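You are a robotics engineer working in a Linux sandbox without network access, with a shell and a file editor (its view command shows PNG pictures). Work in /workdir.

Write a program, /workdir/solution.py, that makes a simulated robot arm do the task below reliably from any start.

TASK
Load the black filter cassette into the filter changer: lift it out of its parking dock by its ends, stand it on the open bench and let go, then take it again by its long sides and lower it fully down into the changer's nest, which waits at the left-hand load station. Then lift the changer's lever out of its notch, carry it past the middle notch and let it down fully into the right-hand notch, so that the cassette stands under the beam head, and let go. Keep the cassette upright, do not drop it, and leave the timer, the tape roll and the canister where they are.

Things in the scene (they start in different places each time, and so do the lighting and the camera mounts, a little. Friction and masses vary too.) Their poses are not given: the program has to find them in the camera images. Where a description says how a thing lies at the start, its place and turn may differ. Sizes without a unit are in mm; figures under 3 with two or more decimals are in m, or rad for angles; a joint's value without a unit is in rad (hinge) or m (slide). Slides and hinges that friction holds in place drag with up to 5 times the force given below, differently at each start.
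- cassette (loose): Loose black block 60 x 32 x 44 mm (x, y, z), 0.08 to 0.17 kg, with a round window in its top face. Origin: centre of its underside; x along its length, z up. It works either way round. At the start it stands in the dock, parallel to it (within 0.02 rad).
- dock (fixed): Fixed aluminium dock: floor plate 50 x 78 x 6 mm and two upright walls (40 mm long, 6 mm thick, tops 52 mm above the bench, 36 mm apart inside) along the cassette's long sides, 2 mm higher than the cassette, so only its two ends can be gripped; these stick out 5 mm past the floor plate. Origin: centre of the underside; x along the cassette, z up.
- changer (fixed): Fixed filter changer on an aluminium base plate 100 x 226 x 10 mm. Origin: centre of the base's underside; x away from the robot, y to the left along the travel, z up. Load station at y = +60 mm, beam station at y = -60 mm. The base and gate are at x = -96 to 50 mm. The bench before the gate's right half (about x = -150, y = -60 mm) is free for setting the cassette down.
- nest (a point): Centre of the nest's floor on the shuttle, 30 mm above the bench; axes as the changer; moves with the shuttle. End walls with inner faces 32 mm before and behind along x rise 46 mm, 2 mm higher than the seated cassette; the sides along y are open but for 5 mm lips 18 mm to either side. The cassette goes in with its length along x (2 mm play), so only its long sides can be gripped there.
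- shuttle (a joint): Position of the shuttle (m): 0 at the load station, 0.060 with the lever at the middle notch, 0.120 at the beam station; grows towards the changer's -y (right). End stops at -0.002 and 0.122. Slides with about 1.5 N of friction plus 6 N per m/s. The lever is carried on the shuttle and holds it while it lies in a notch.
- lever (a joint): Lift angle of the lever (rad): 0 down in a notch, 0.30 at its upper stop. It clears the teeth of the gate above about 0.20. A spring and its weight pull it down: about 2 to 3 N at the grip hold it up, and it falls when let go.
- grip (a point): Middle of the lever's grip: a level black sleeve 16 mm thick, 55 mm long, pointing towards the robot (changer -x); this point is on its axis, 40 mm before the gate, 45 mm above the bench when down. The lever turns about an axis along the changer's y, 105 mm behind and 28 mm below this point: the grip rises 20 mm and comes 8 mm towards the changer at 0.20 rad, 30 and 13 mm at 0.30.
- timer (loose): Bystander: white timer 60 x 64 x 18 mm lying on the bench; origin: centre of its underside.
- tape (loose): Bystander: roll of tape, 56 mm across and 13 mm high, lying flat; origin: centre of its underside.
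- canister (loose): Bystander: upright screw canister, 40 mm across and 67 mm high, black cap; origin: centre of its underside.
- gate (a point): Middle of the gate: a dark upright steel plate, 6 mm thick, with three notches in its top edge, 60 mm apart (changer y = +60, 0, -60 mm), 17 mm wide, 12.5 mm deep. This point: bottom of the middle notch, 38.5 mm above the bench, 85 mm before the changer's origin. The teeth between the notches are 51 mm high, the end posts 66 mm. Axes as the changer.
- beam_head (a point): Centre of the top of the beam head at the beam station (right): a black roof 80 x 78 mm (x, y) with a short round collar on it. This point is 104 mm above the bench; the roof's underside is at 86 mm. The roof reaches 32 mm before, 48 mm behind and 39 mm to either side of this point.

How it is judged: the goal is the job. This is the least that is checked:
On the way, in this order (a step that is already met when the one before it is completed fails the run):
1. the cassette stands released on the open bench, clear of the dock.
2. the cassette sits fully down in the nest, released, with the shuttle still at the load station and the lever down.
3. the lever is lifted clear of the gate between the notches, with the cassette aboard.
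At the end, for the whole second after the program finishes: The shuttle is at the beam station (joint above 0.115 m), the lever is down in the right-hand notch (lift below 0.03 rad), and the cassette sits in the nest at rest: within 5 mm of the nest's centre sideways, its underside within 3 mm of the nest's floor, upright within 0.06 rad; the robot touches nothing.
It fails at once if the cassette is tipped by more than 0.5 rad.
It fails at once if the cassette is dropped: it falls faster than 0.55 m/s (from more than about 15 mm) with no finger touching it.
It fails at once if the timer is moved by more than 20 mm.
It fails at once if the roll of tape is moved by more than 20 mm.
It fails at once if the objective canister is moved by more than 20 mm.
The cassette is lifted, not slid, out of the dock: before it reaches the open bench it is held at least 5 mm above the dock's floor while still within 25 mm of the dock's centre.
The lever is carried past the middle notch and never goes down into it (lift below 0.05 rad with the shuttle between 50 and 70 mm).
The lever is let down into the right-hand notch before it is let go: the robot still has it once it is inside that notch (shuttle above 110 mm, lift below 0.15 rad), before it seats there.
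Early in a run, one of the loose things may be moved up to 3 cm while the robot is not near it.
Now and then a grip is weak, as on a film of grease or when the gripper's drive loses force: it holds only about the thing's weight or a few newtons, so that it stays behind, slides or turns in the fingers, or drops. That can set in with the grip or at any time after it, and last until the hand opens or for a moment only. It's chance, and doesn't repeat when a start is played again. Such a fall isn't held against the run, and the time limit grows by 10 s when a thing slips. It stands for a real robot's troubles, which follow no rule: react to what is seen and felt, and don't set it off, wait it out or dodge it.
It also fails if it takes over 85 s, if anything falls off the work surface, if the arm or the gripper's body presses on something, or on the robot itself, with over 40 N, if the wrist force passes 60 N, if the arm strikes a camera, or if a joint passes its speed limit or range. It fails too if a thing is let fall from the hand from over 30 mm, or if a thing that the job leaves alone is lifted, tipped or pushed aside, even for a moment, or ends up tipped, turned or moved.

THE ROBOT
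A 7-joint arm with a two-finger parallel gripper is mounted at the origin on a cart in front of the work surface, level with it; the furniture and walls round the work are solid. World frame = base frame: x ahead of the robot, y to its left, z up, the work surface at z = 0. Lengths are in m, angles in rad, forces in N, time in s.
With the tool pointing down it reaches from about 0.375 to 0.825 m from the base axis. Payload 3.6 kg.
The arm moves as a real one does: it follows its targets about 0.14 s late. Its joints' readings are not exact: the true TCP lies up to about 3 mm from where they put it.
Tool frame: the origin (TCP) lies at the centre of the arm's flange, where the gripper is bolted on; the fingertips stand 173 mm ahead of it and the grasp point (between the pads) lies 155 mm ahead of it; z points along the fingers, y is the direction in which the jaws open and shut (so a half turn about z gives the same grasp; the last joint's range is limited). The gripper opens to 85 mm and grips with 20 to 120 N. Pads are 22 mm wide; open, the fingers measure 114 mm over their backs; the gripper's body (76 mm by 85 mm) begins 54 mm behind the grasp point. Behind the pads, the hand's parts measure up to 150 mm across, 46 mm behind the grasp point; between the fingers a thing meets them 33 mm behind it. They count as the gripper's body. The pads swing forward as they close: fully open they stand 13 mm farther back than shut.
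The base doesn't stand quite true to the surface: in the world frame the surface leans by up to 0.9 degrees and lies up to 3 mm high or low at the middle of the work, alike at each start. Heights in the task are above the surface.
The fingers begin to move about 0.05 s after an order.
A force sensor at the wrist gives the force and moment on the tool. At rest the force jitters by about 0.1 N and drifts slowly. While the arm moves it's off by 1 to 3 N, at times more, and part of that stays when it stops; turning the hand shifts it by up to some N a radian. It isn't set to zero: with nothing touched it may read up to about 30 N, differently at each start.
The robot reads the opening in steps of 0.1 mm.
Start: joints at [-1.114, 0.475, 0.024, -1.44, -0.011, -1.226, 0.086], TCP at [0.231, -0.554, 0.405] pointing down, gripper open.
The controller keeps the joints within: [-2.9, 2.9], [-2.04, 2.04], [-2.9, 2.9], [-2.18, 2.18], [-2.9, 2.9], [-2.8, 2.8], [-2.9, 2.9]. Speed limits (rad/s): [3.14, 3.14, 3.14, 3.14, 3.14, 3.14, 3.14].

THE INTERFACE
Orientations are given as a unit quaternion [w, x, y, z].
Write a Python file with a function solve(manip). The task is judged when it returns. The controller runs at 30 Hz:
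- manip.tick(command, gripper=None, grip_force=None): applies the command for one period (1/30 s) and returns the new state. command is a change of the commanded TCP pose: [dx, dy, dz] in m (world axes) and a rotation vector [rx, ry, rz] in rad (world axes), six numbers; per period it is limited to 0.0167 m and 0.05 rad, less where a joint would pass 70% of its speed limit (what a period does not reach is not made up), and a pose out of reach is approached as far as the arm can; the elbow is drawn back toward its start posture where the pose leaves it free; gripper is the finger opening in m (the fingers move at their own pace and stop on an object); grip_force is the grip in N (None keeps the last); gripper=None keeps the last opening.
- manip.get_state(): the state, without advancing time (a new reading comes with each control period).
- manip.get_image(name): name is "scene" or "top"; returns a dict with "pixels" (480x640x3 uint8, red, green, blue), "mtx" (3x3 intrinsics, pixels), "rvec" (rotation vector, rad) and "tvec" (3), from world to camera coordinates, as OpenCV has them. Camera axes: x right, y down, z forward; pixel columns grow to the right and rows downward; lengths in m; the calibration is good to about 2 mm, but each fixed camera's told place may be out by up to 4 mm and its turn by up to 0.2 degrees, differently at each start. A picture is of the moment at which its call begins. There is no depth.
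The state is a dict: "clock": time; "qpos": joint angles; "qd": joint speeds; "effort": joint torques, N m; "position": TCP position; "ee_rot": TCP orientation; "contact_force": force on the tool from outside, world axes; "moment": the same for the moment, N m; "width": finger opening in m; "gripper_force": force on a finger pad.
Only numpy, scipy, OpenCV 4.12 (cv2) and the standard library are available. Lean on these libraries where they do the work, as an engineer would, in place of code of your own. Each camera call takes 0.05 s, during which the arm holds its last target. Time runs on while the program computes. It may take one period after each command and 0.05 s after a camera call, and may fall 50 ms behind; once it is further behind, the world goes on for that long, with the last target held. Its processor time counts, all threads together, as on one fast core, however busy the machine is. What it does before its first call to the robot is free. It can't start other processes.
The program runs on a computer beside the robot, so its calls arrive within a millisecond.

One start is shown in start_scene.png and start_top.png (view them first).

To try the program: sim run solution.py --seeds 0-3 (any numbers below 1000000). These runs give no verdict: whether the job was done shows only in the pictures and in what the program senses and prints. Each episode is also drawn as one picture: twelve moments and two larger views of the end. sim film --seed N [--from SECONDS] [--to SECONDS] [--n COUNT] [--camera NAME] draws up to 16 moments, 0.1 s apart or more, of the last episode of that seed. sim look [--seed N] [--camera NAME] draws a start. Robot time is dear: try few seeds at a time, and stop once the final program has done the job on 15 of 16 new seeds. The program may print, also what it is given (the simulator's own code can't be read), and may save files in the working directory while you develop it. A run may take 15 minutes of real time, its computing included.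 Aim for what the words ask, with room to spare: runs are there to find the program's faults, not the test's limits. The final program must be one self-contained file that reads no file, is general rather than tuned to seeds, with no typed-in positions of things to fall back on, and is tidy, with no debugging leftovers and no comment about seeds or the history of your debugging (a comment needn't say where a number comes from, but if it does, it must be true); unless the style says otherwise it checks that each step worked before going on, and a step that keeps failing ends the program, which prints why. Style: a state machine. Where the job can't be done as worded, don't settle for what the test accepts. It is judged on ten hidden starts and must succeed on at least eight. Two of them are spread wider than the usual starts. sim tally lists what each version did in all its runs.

View /workdir/start_scene.png

View /workdir/start_top.png

```bash
cd /workdir; ls -la; sim --help; sim run --help; sim look --help; nproc; python3 -V; python3 -c "import matplotlib"
```

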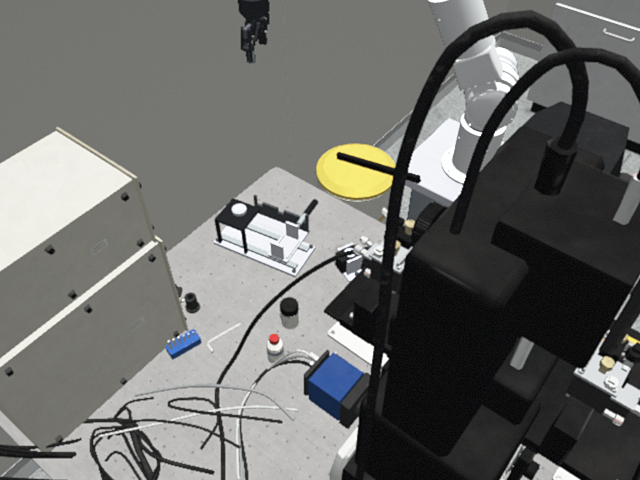

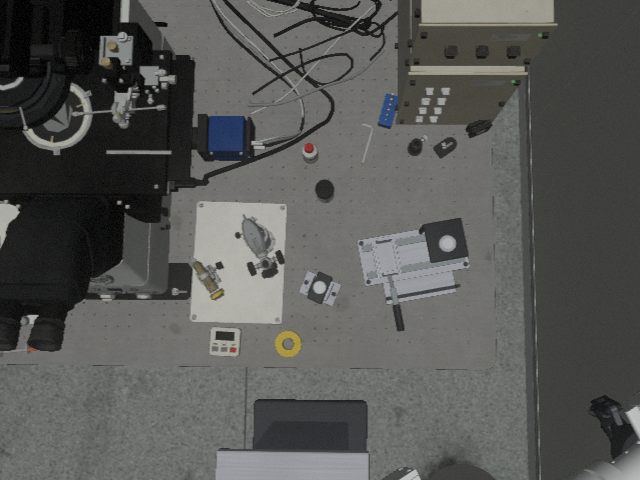

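```text
total 980
drwxr-xr-x  3 agent agent   4096 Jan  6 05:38 .
drwxr-xr-x 23 root  root    4096 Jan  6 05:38 ..
drwxr-xr-x  2 agent agent   4096 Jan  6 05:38 pics
-rw-r--r--  1 agent agent 489519 Jan  1  1970 start_scene.png
-rw-r--r--  1 agent agent 496728 Jan  1  1970 start_top.png
usage: sim [-h] {run,look,film,tally} ...

positional arguments:
  {run,look,film,tally}

options:
  -h, --help            show this help message and exit
usage: sim run [-h] [--seeds SEEDS] [--film] program

positional arguments:
  program

options:
  -h, --help     show this help message and exit
  --seeds SEEDS
  --film
usage: sim look [-h] [--seed SEED] [--camera CAMERA]

options:
  -h, --help       show this help message and exit
  --seed SEED
  --camera CAMERA
4
Python 3.13.15
Traceback (most recent call last):
  File "<string>", line 1, in <module>
    import matplotlib
ModuleNotFoundError: No module named 'matplotlib'
```

```bash
cd /workdir; mkdir -p data; cat > cap.py <<'E'
import numpy as np, pickle, time, os
def solve(manip):
    s=manip.get_state()
    d={n:manip.get_image(n) for n in("top","scene")}
    d['top2']=manip.get_image('top')
    d['state']=s
    k=len(os.listdir('data'))
    pickle.dump(d,open('data/c_%d.pkl'%time.time_ns(),'wb'))
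    print(s)
    for n in("top","scene"): print({k:v for k,v in d[n].items() if k!='pixels'})
E
time sim run cap.py --seeds 0-3; ls data pics; sim tally
```

```text
seed 0: ran (1.45 s)
  peaks (forces smoothed over 0.04 s; joint_speed as a share of its limit): {'wrist_N': 0.33, 'joint_speed': 0.0}
  printed:
    {'clock': 0.0, 'qpos': array([-1.11038573,  0.47555742,  0.02644164, -1.44042046, -0.00823212,
           -1.2242691 ,  0.08674339]), 'qd': array([ 0.00686906, -0.00138369,  0.0036116 ,  0.00015707,  0.00117896,
            0.00112524,  0.00038223]), 'effort': array([-7.75654527e-01, -4.82971370e+01, -2.32956705e+00,  1.90119980e+01,
           -1.21592500e+00,  8.30498878e-02,  2.15977114e-02]), 'position': array([ 0.23524357, -0.55230498,  0.40427971]), 'ee_rot': array([-0.0015519 ,  0.83359094, -0.55237744,  0.00170584]), 'contact_force': array([  6.08706841,  11.7998448 , -19.77115032]), 'moment': array([ 0.37899413, -0.01515798,  0.10648253]), 'gripper_force': 0.0, 'width': 0.085455}
    {'mtx': array([[647.38650193,   0.        , 329.11372442],
           [  0.        , 647.38650193, 243.44457421],
           [  0.        ,   0.        ,   1.        ]]), 'rvec': array([ 2.16563799, -2.15742573,  0.11381955]), 'tvec': array([-0.07506055,  0.57609425,  1.33765451])}
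    {'mtx': array([[615.92128857,   0.        , 316.05972459],
           [  0.        , 615.92128857, 240.08082635],
           [  0.        ,   0.        ,   1.        ]]), 'rvec': array([ 1.24219558,  2.39575986, -0.88035006]), 'tvec': array([ 0.39497841, -0.2407581 ,  1.66159798])}
seed 1: ran (1.45 s)
  peaks (forces smoothed over 0.04 s; joint_speed as a share of its limit): {'wrist_N': 0.33, 'joint_speed': 0.0}
  printed:
    {'clock': 0.0, 'qpos': array([-1.11038147,  0.47556133,  0.0264357 , -1.4404247 , -0.00823091,
           -1.22425783,  0.08673496]), 'qd': array([ 0.00703098, -0.00097249,  0.00572407,  0.00111494,  0.00131795,
            0.00028478,  0.00069945]), 'effort': array([-7.72504354e-01, -4.82736967e+01, -2.31829846e+00,  1.90399010e+01,
           -1.19504469e+00,  9.20525962e-02,  2.12306997e-02]), 'position': array([ 0.23524385, -0.55230553,  0.40427602]), 'ee_rot': array([-0.00155051,  0.83359287, -0.55237452,  0.00170684]), 'contact_force': array([  1.78495773, -11.17748174,  -5.09632517]), 'moment': array([ 0.02959785, -0.00501754,  0.01145176]), 'gripper_force': 0.0, 'width': 0.085455}
    {'mtx': array([[647.38650193,   0.        , 329.11372442],
           [  0.        , 647.38650193, 243.44457421],
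           [  0.        ,   0.        ,   1.        ]]), 'rvec': array([ 2.15583608, -2.19813971,  0.09334494]), 'tvec': array([-0.08237943,  0.5467291 ,  1.3479028 ])}
    {'mtx': array([[615.92128857,   0.        , 316.05972459],
           [  0.        , 615.92128857, 240.08082635],
           [  0.        ,   0.        ,   1.        ]]), 'rvec': array([ 1.20815707,  2.43195281, -0.85372044]), 'tvec': array([ 0.4129306 , -0.28048757,  1.67030033])}
seed 2: ran (1.45 s)
  peaks (forces smoothed over 0.04 s; joint_speed as a share of its limit): {'wrist_N': 0.33, 'joint_speed': 0.0}
  printed:
    {'clock': 0.0, 'qpos': array([-1.11037573,  0.47556148,  0.02643844, -1.44042085, -0.00823555,
           -1.22425441,  0.0867378 ]), 'qd': array([ 0.00866652, -0.00053071,  0.00519214, -0.00065014,  0.00118126,
           -0.00028018,  0.00035718]), 'effort': array([-7.76077398e-01, -4.82952122e+01, -2.35333180e+00,  1.90117423e+01,
           -1.20950328e+00,  8.46407460e-02, -3.75665368e-03]), 'position': array([ 0.23524848, -0.55230562,  0.40427747]), 'ee_rot': array([-0.00154744,  0.83359477, -0.55237166,  0.00170922]), 'contact_force': array([ -0.45421587,  -4.31822908, -16.9479976 ]), 'moment': array([ 0.1105425 , -0.25002652,  0.05995143]), 'gripper_force': 0.0, 'width': 0.085455}
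    {'mtx': array([[647.38650193,   0.        , 329.11372442],
           [  0.        , 647.38650193, 243.44457421],
           [  0.        ,   0.        ,   1.        ]]), 'rvec': array([ 2.12887444, -2.19289126,  0.10300106]), 'tvec': array([-0.068888  ,  0.56222755,  1.36522909])}
    {'mtx': array([[615.92128857,   0.        , 316.05972459],
           [  0.        , 615.92128857, 240.08082635],
           [  0.        ,   0.        ,   1.        ]]), 'rvec': array([ 1.19305505,  2.43279919, -0.85718954]), 'tvec': array([ 0.42058254, -0.24283329,  1.65856912])}
seed 3: ran (1.45 s)
  peaks (forces smoothed over 0.04 s; joint_speed as a share of its limit): {'wrist_N': 0.33, 'joint_speed': 0.0}
  printed:
    {'clock': 0.0, 'qpos': array([-1.11037986,  0.47556071,  0.02643418, -1.44042134, -0.00822518,
           -1.22426007,  0.08673914]), 'qd': array([ 0.00808856, -0.00031218,  0.00431009, -0.00039234,  0.00064483,
           -0.00122938,  0.00021279]), 'effort': array([-7.52279408e-01, -4.82852024e+01, -2.34109389e+00,  1.89903354e+01,
           -1.21011269e+00,  9.82460707e-02,  2.61227856e-02]), 'position': array([ 0.23524491, -0.55230534,  0.40427742]), 'ee_rot': array([-0.00155216,  0.83359124, -0.55237697,  0.0017087 ]), 'contact_force': array([ 5.54780717, -0.05866992,  0.44707061]), 'moment': array([-0.00578979, -0.07350717,  0.04200315]), 'gripper_force': 0.0, 'width': 0.085455}
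    {'mtx': array([[647.38650193,   0.        , 329.11372442],
           [  0.        , 647.38650193, 243.44457421],
           [  0.        ,   0.        ,   1.        ]]), 'rvec': array([ 2.15349791, -2.18178072,  0.08893487]), 'tvec': array([-0.07691347,  0.55831604,  1.36656438])}
    {'mtx': array([[615.92128857,   0.        , 316.05972459],
           [  0.        , 615.92128857, 240.08082635],
           [  0.        ,   0.        ,   1.        ]]), 'rvec': array([ 1.1981102 ,  2.41900817, -0.85516087]), 'tvec': array([ 0.39778378, -0.24414592,  1.6763153 ])}
4 run
data:
c_1799213918201013289.pkl
c_1799213918213003757.pkl
c_1799213918264815294.pkl
c_1799213918278117214.pkl

pics:
version 1, cap.py: 4 runs, on seeds 0-3; peak wrist force 0 N, highest fall 0 mm, largest shift of a thing to be left alone 0 mm
The program as it stands hasn't run.

real	0m5.093s
user	0m0.022s
sys	0m0.000s
```

```bash
cd /workdir; sim run cap.py --seeds 4-15 >/dev/null; cat > v.py <<'E'
import pickle,glob,cv2,numpy as np
D=[pickle.load(open(f,'rb')) for f in sorted(glob.glob('data/c_*'))]
print(len(D))
def mont(ims,c): return np.vstack([np.hstack(ims[i:i+c]) for i in range(0,len(ims),c)])
if __name__=='__main__':
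  cv2.imwrite('m_top.png',mont([cv2.resize(d['top']['pixels'][150:390,200:520,::-1],None,fx=1.5,fy=1.5,interpolation=cv2.INTER_CUBIC) for d in D],4))
  cv2.imwrite('m_scene.png',mont([cv2.resize(d['scene']['pixels'][150:330,180:420,::-1],None,fx=2,fy=2,interpolation=cv2.INTER_CUBIC) for d in D],4))
  for d in D:
    for n in('top','scene'):
        R=cv2.Rodrigues(d[n]['rvec'])[0];print(n,(-R.T@d[n]['tvec']).round(3),end=' ')
    print()
E
python3 v.py
```

View /workdir/m_top.png

View /workdir/m_scene.png

```text
16
top [ 0.427 -0.093  1.39 ] scene [1.255 0.435 1.129] 
top [ 0.427 -0.1    1.412] scene [1.245 0.426 1.139] 
top [ 0.411 -0.099  1.416] scene [1.236 0.415 1.135] 
top [ 0.425 -0.081  1.393] scene [1.24  0.417 1.124] 
top [ 0.401 -0.093  1.418] scene [1.244 0.444 1.128] 
top [ 0.428 -0.093  1.387] scene [1.251 0.438 1.149] 
top [ 0.428 -0.081  1.385] scene [1.227 0.422 1.124] 
top [ 0.41  -0.112  1.414] scene [1.257 0.443 1.151] 
top [ 0.396 -0.099  1.415] scene [1.238 0.448 1.125] 
top [ 0.405 -0.095  1.387] scene [1.227 0.44  1.147] 
top [ 0.401 -0.086  1.407] scene [1.223 0.433 1.147] 
top [ 0.415 -0.096  1.42 ] scene [1.227 0.436 1.124] 
top [ 0.408 -0.102  1.418] scene [1.256 0.431 1.141] 
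top [ 0.403 -0.099  1.386] scene [1.246 0.431 1.124] 
top [ 0.427 -0.109  1.395] scene [1.246 0.432 1.128] 
top [ 0.405 -0.11   1.385] scene [1.222 0.431 1.123]
```

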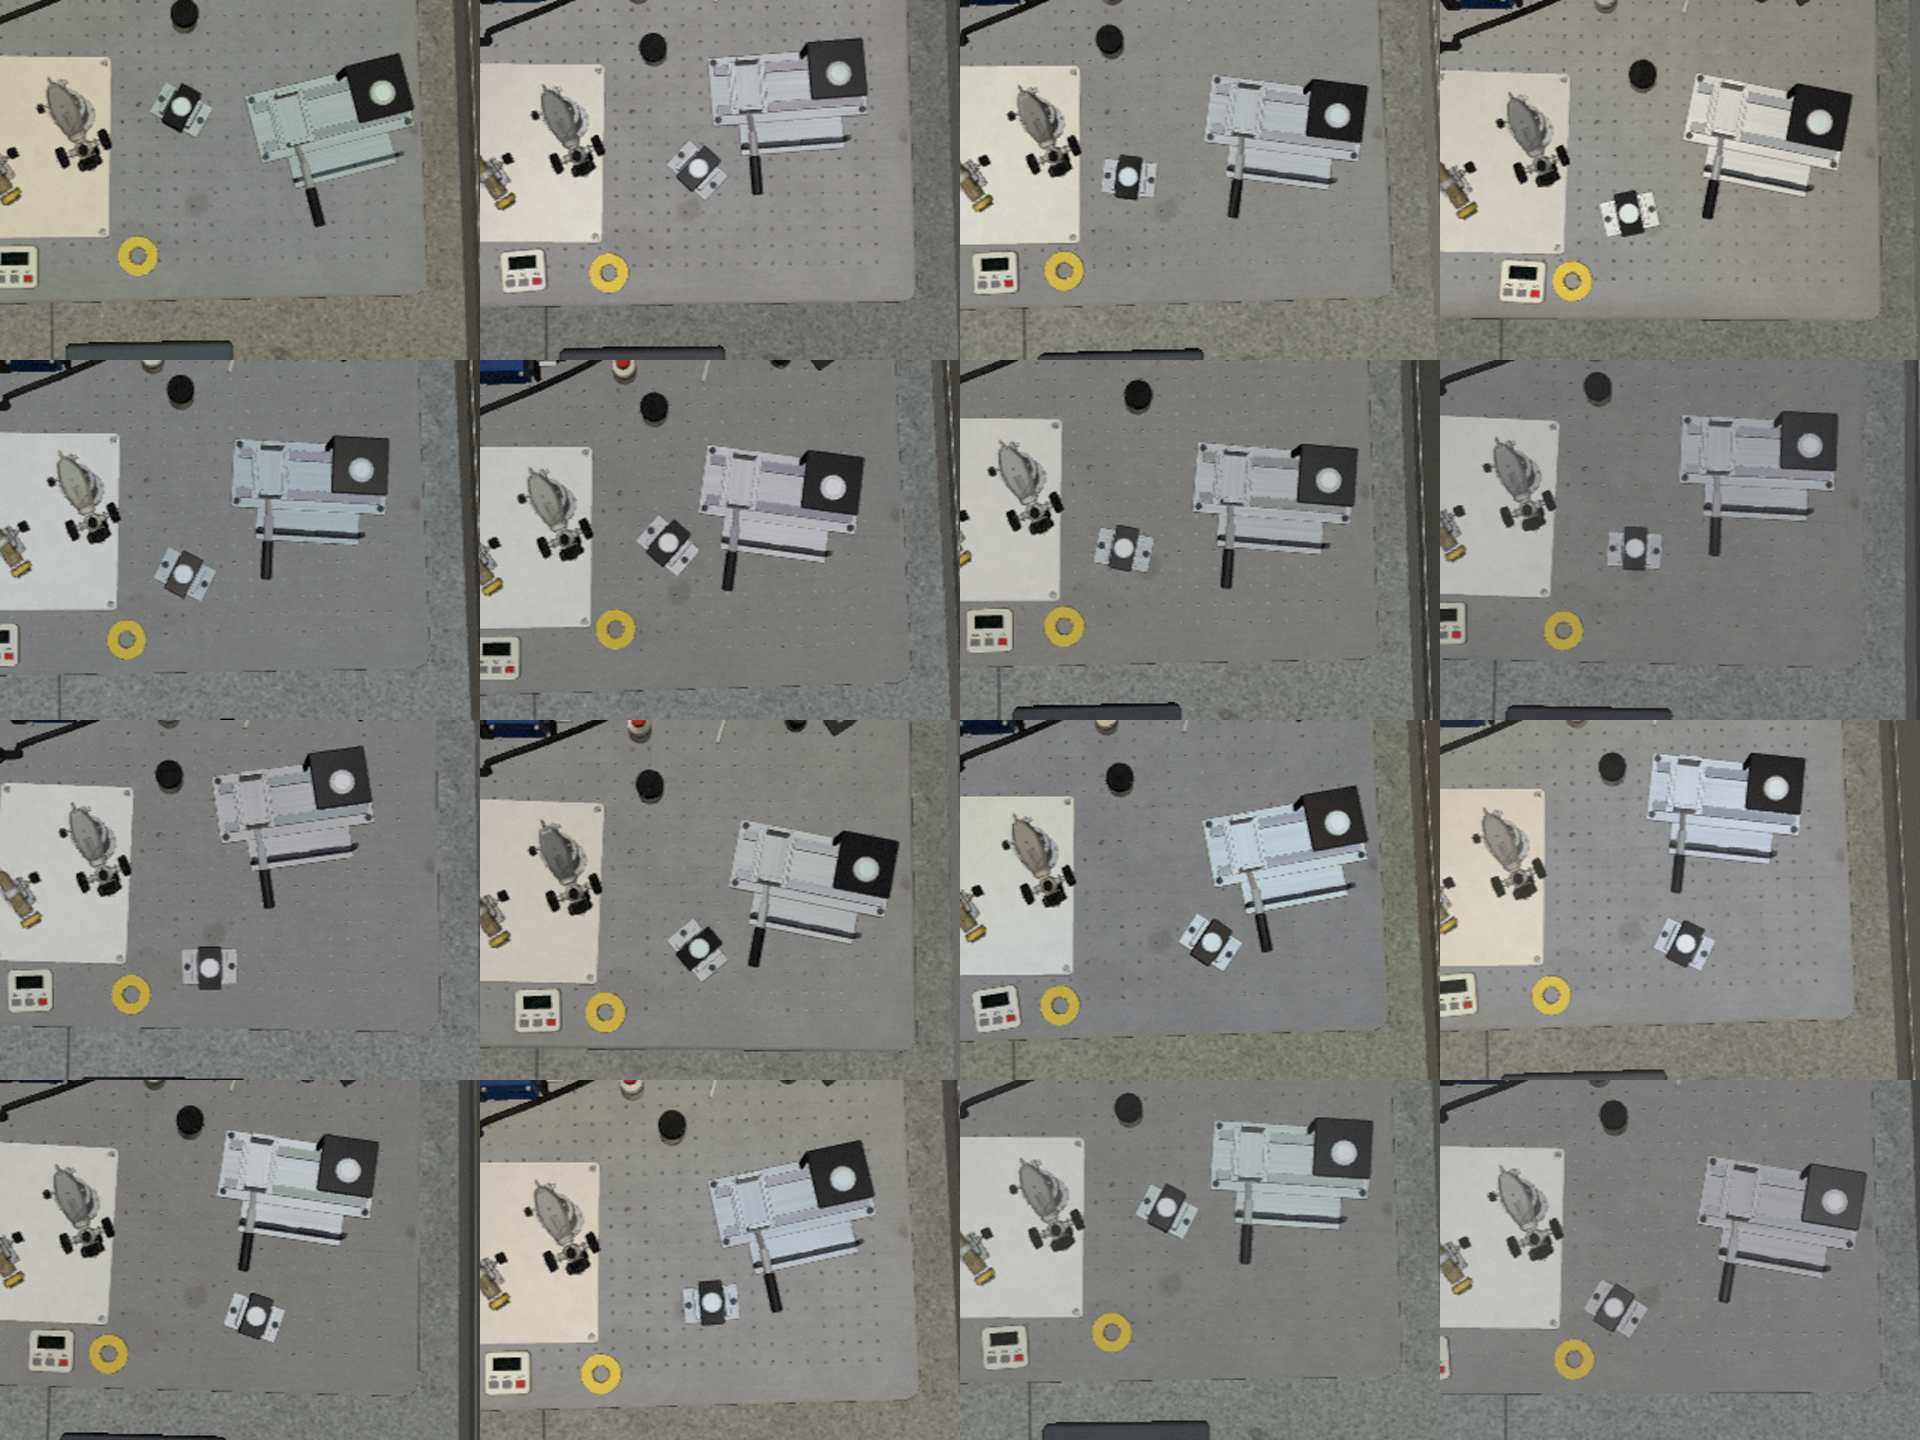

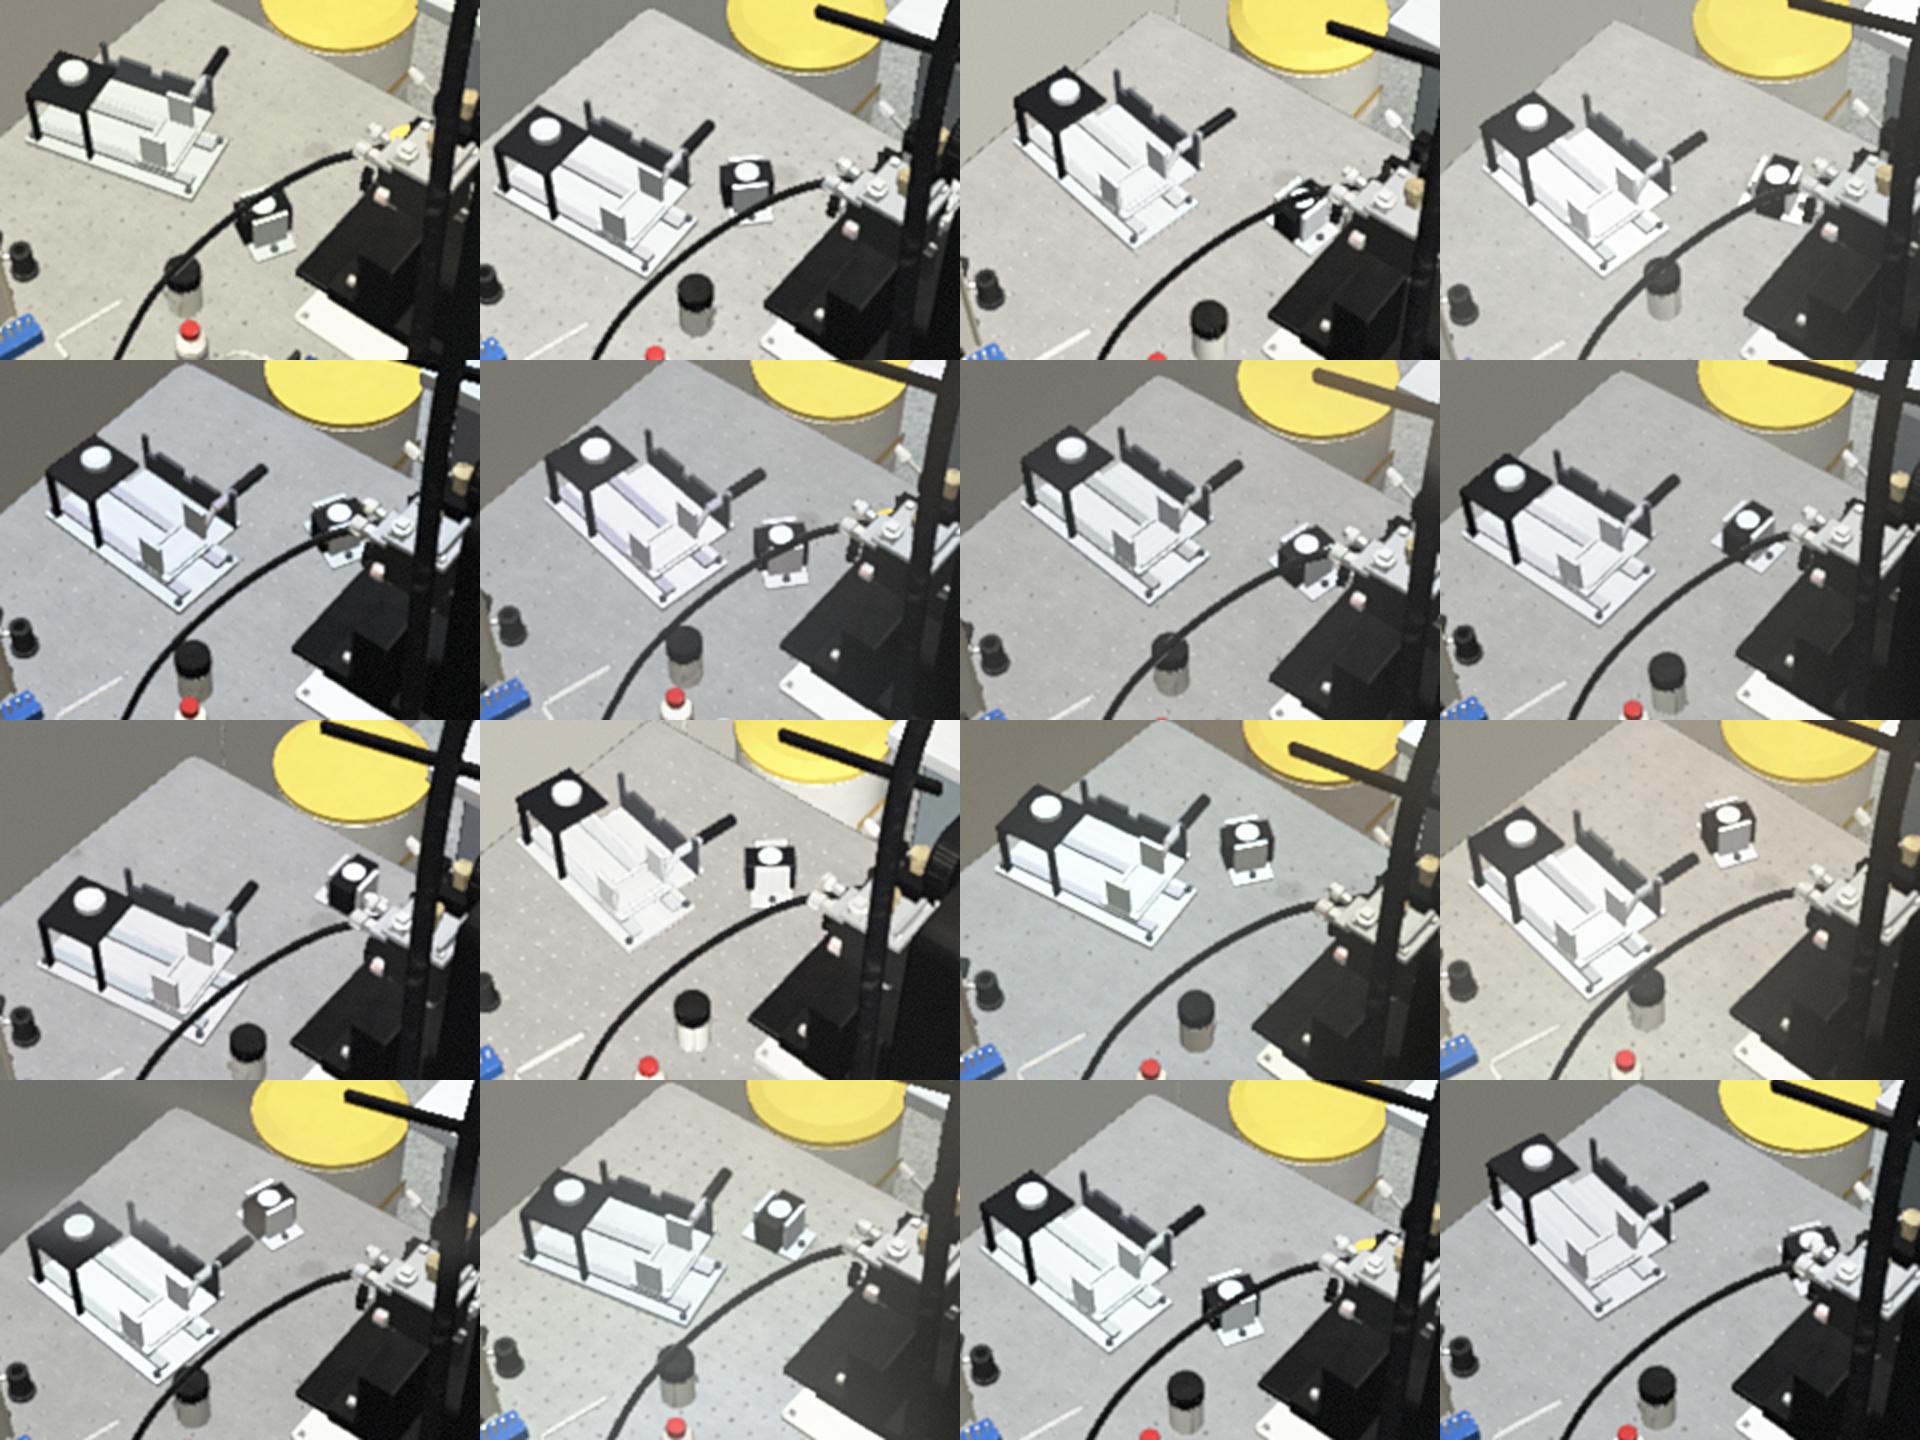

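```bash
cd /workdir; cat > v2.py <<'E'
from v import *
def ortho(im,z,x0,x1,y0,y1,r):
    xs=np.arange(x1,x0,-r);ys=np.arange(y1,y0,-r)
    Y,X=np.meshgrid(ys,xs);P=np.stack([X,Y,np.full_like(X,z)],-1)
    R=cv2.Rodrigues(im['rvec'])[0];c=(P@R.T+im['tvec'])@im['mtx'].T
    uv=(c[...,:2]/c[...,2:]).astype(np.float32)
    o=cv2.remap(im['pixels'][...,::-1].copy(),uv[...,0],uv[...,1],cv2.INTER_CUBIC)
    for x in np.arange(np.ceil(x0*20)/20,x1,.05): cv2.putText(o,'-%.2f'%x,(0,int((x1-x)/r)+4),0,.5,(0,0,255))
    for y in np.arange(np.ceil(y0*20)/20,y1,.05): cv2.putText(o,'|%.2f'%y,(int((y1-y)/r),14),0,.45,(0,0,255))
    return o
if __name__=='__main__':
  cv2.imwrite('a.png',ortho(D[2]['top'],0,.25,.8,-.5,.2,.0005))
  cv2.imwrite('b.png',np.vstack([cv2.resize(D[k]['scene']['pixels'][165:300,180:400,::-1],None,fx=6,fy=6,interpolation=cv2.INTER_CUBIC) for k in (1,10)]))
E
python3 v2.py
```

View /workdir/a.png

View /workdir/b.png

```text
16
```

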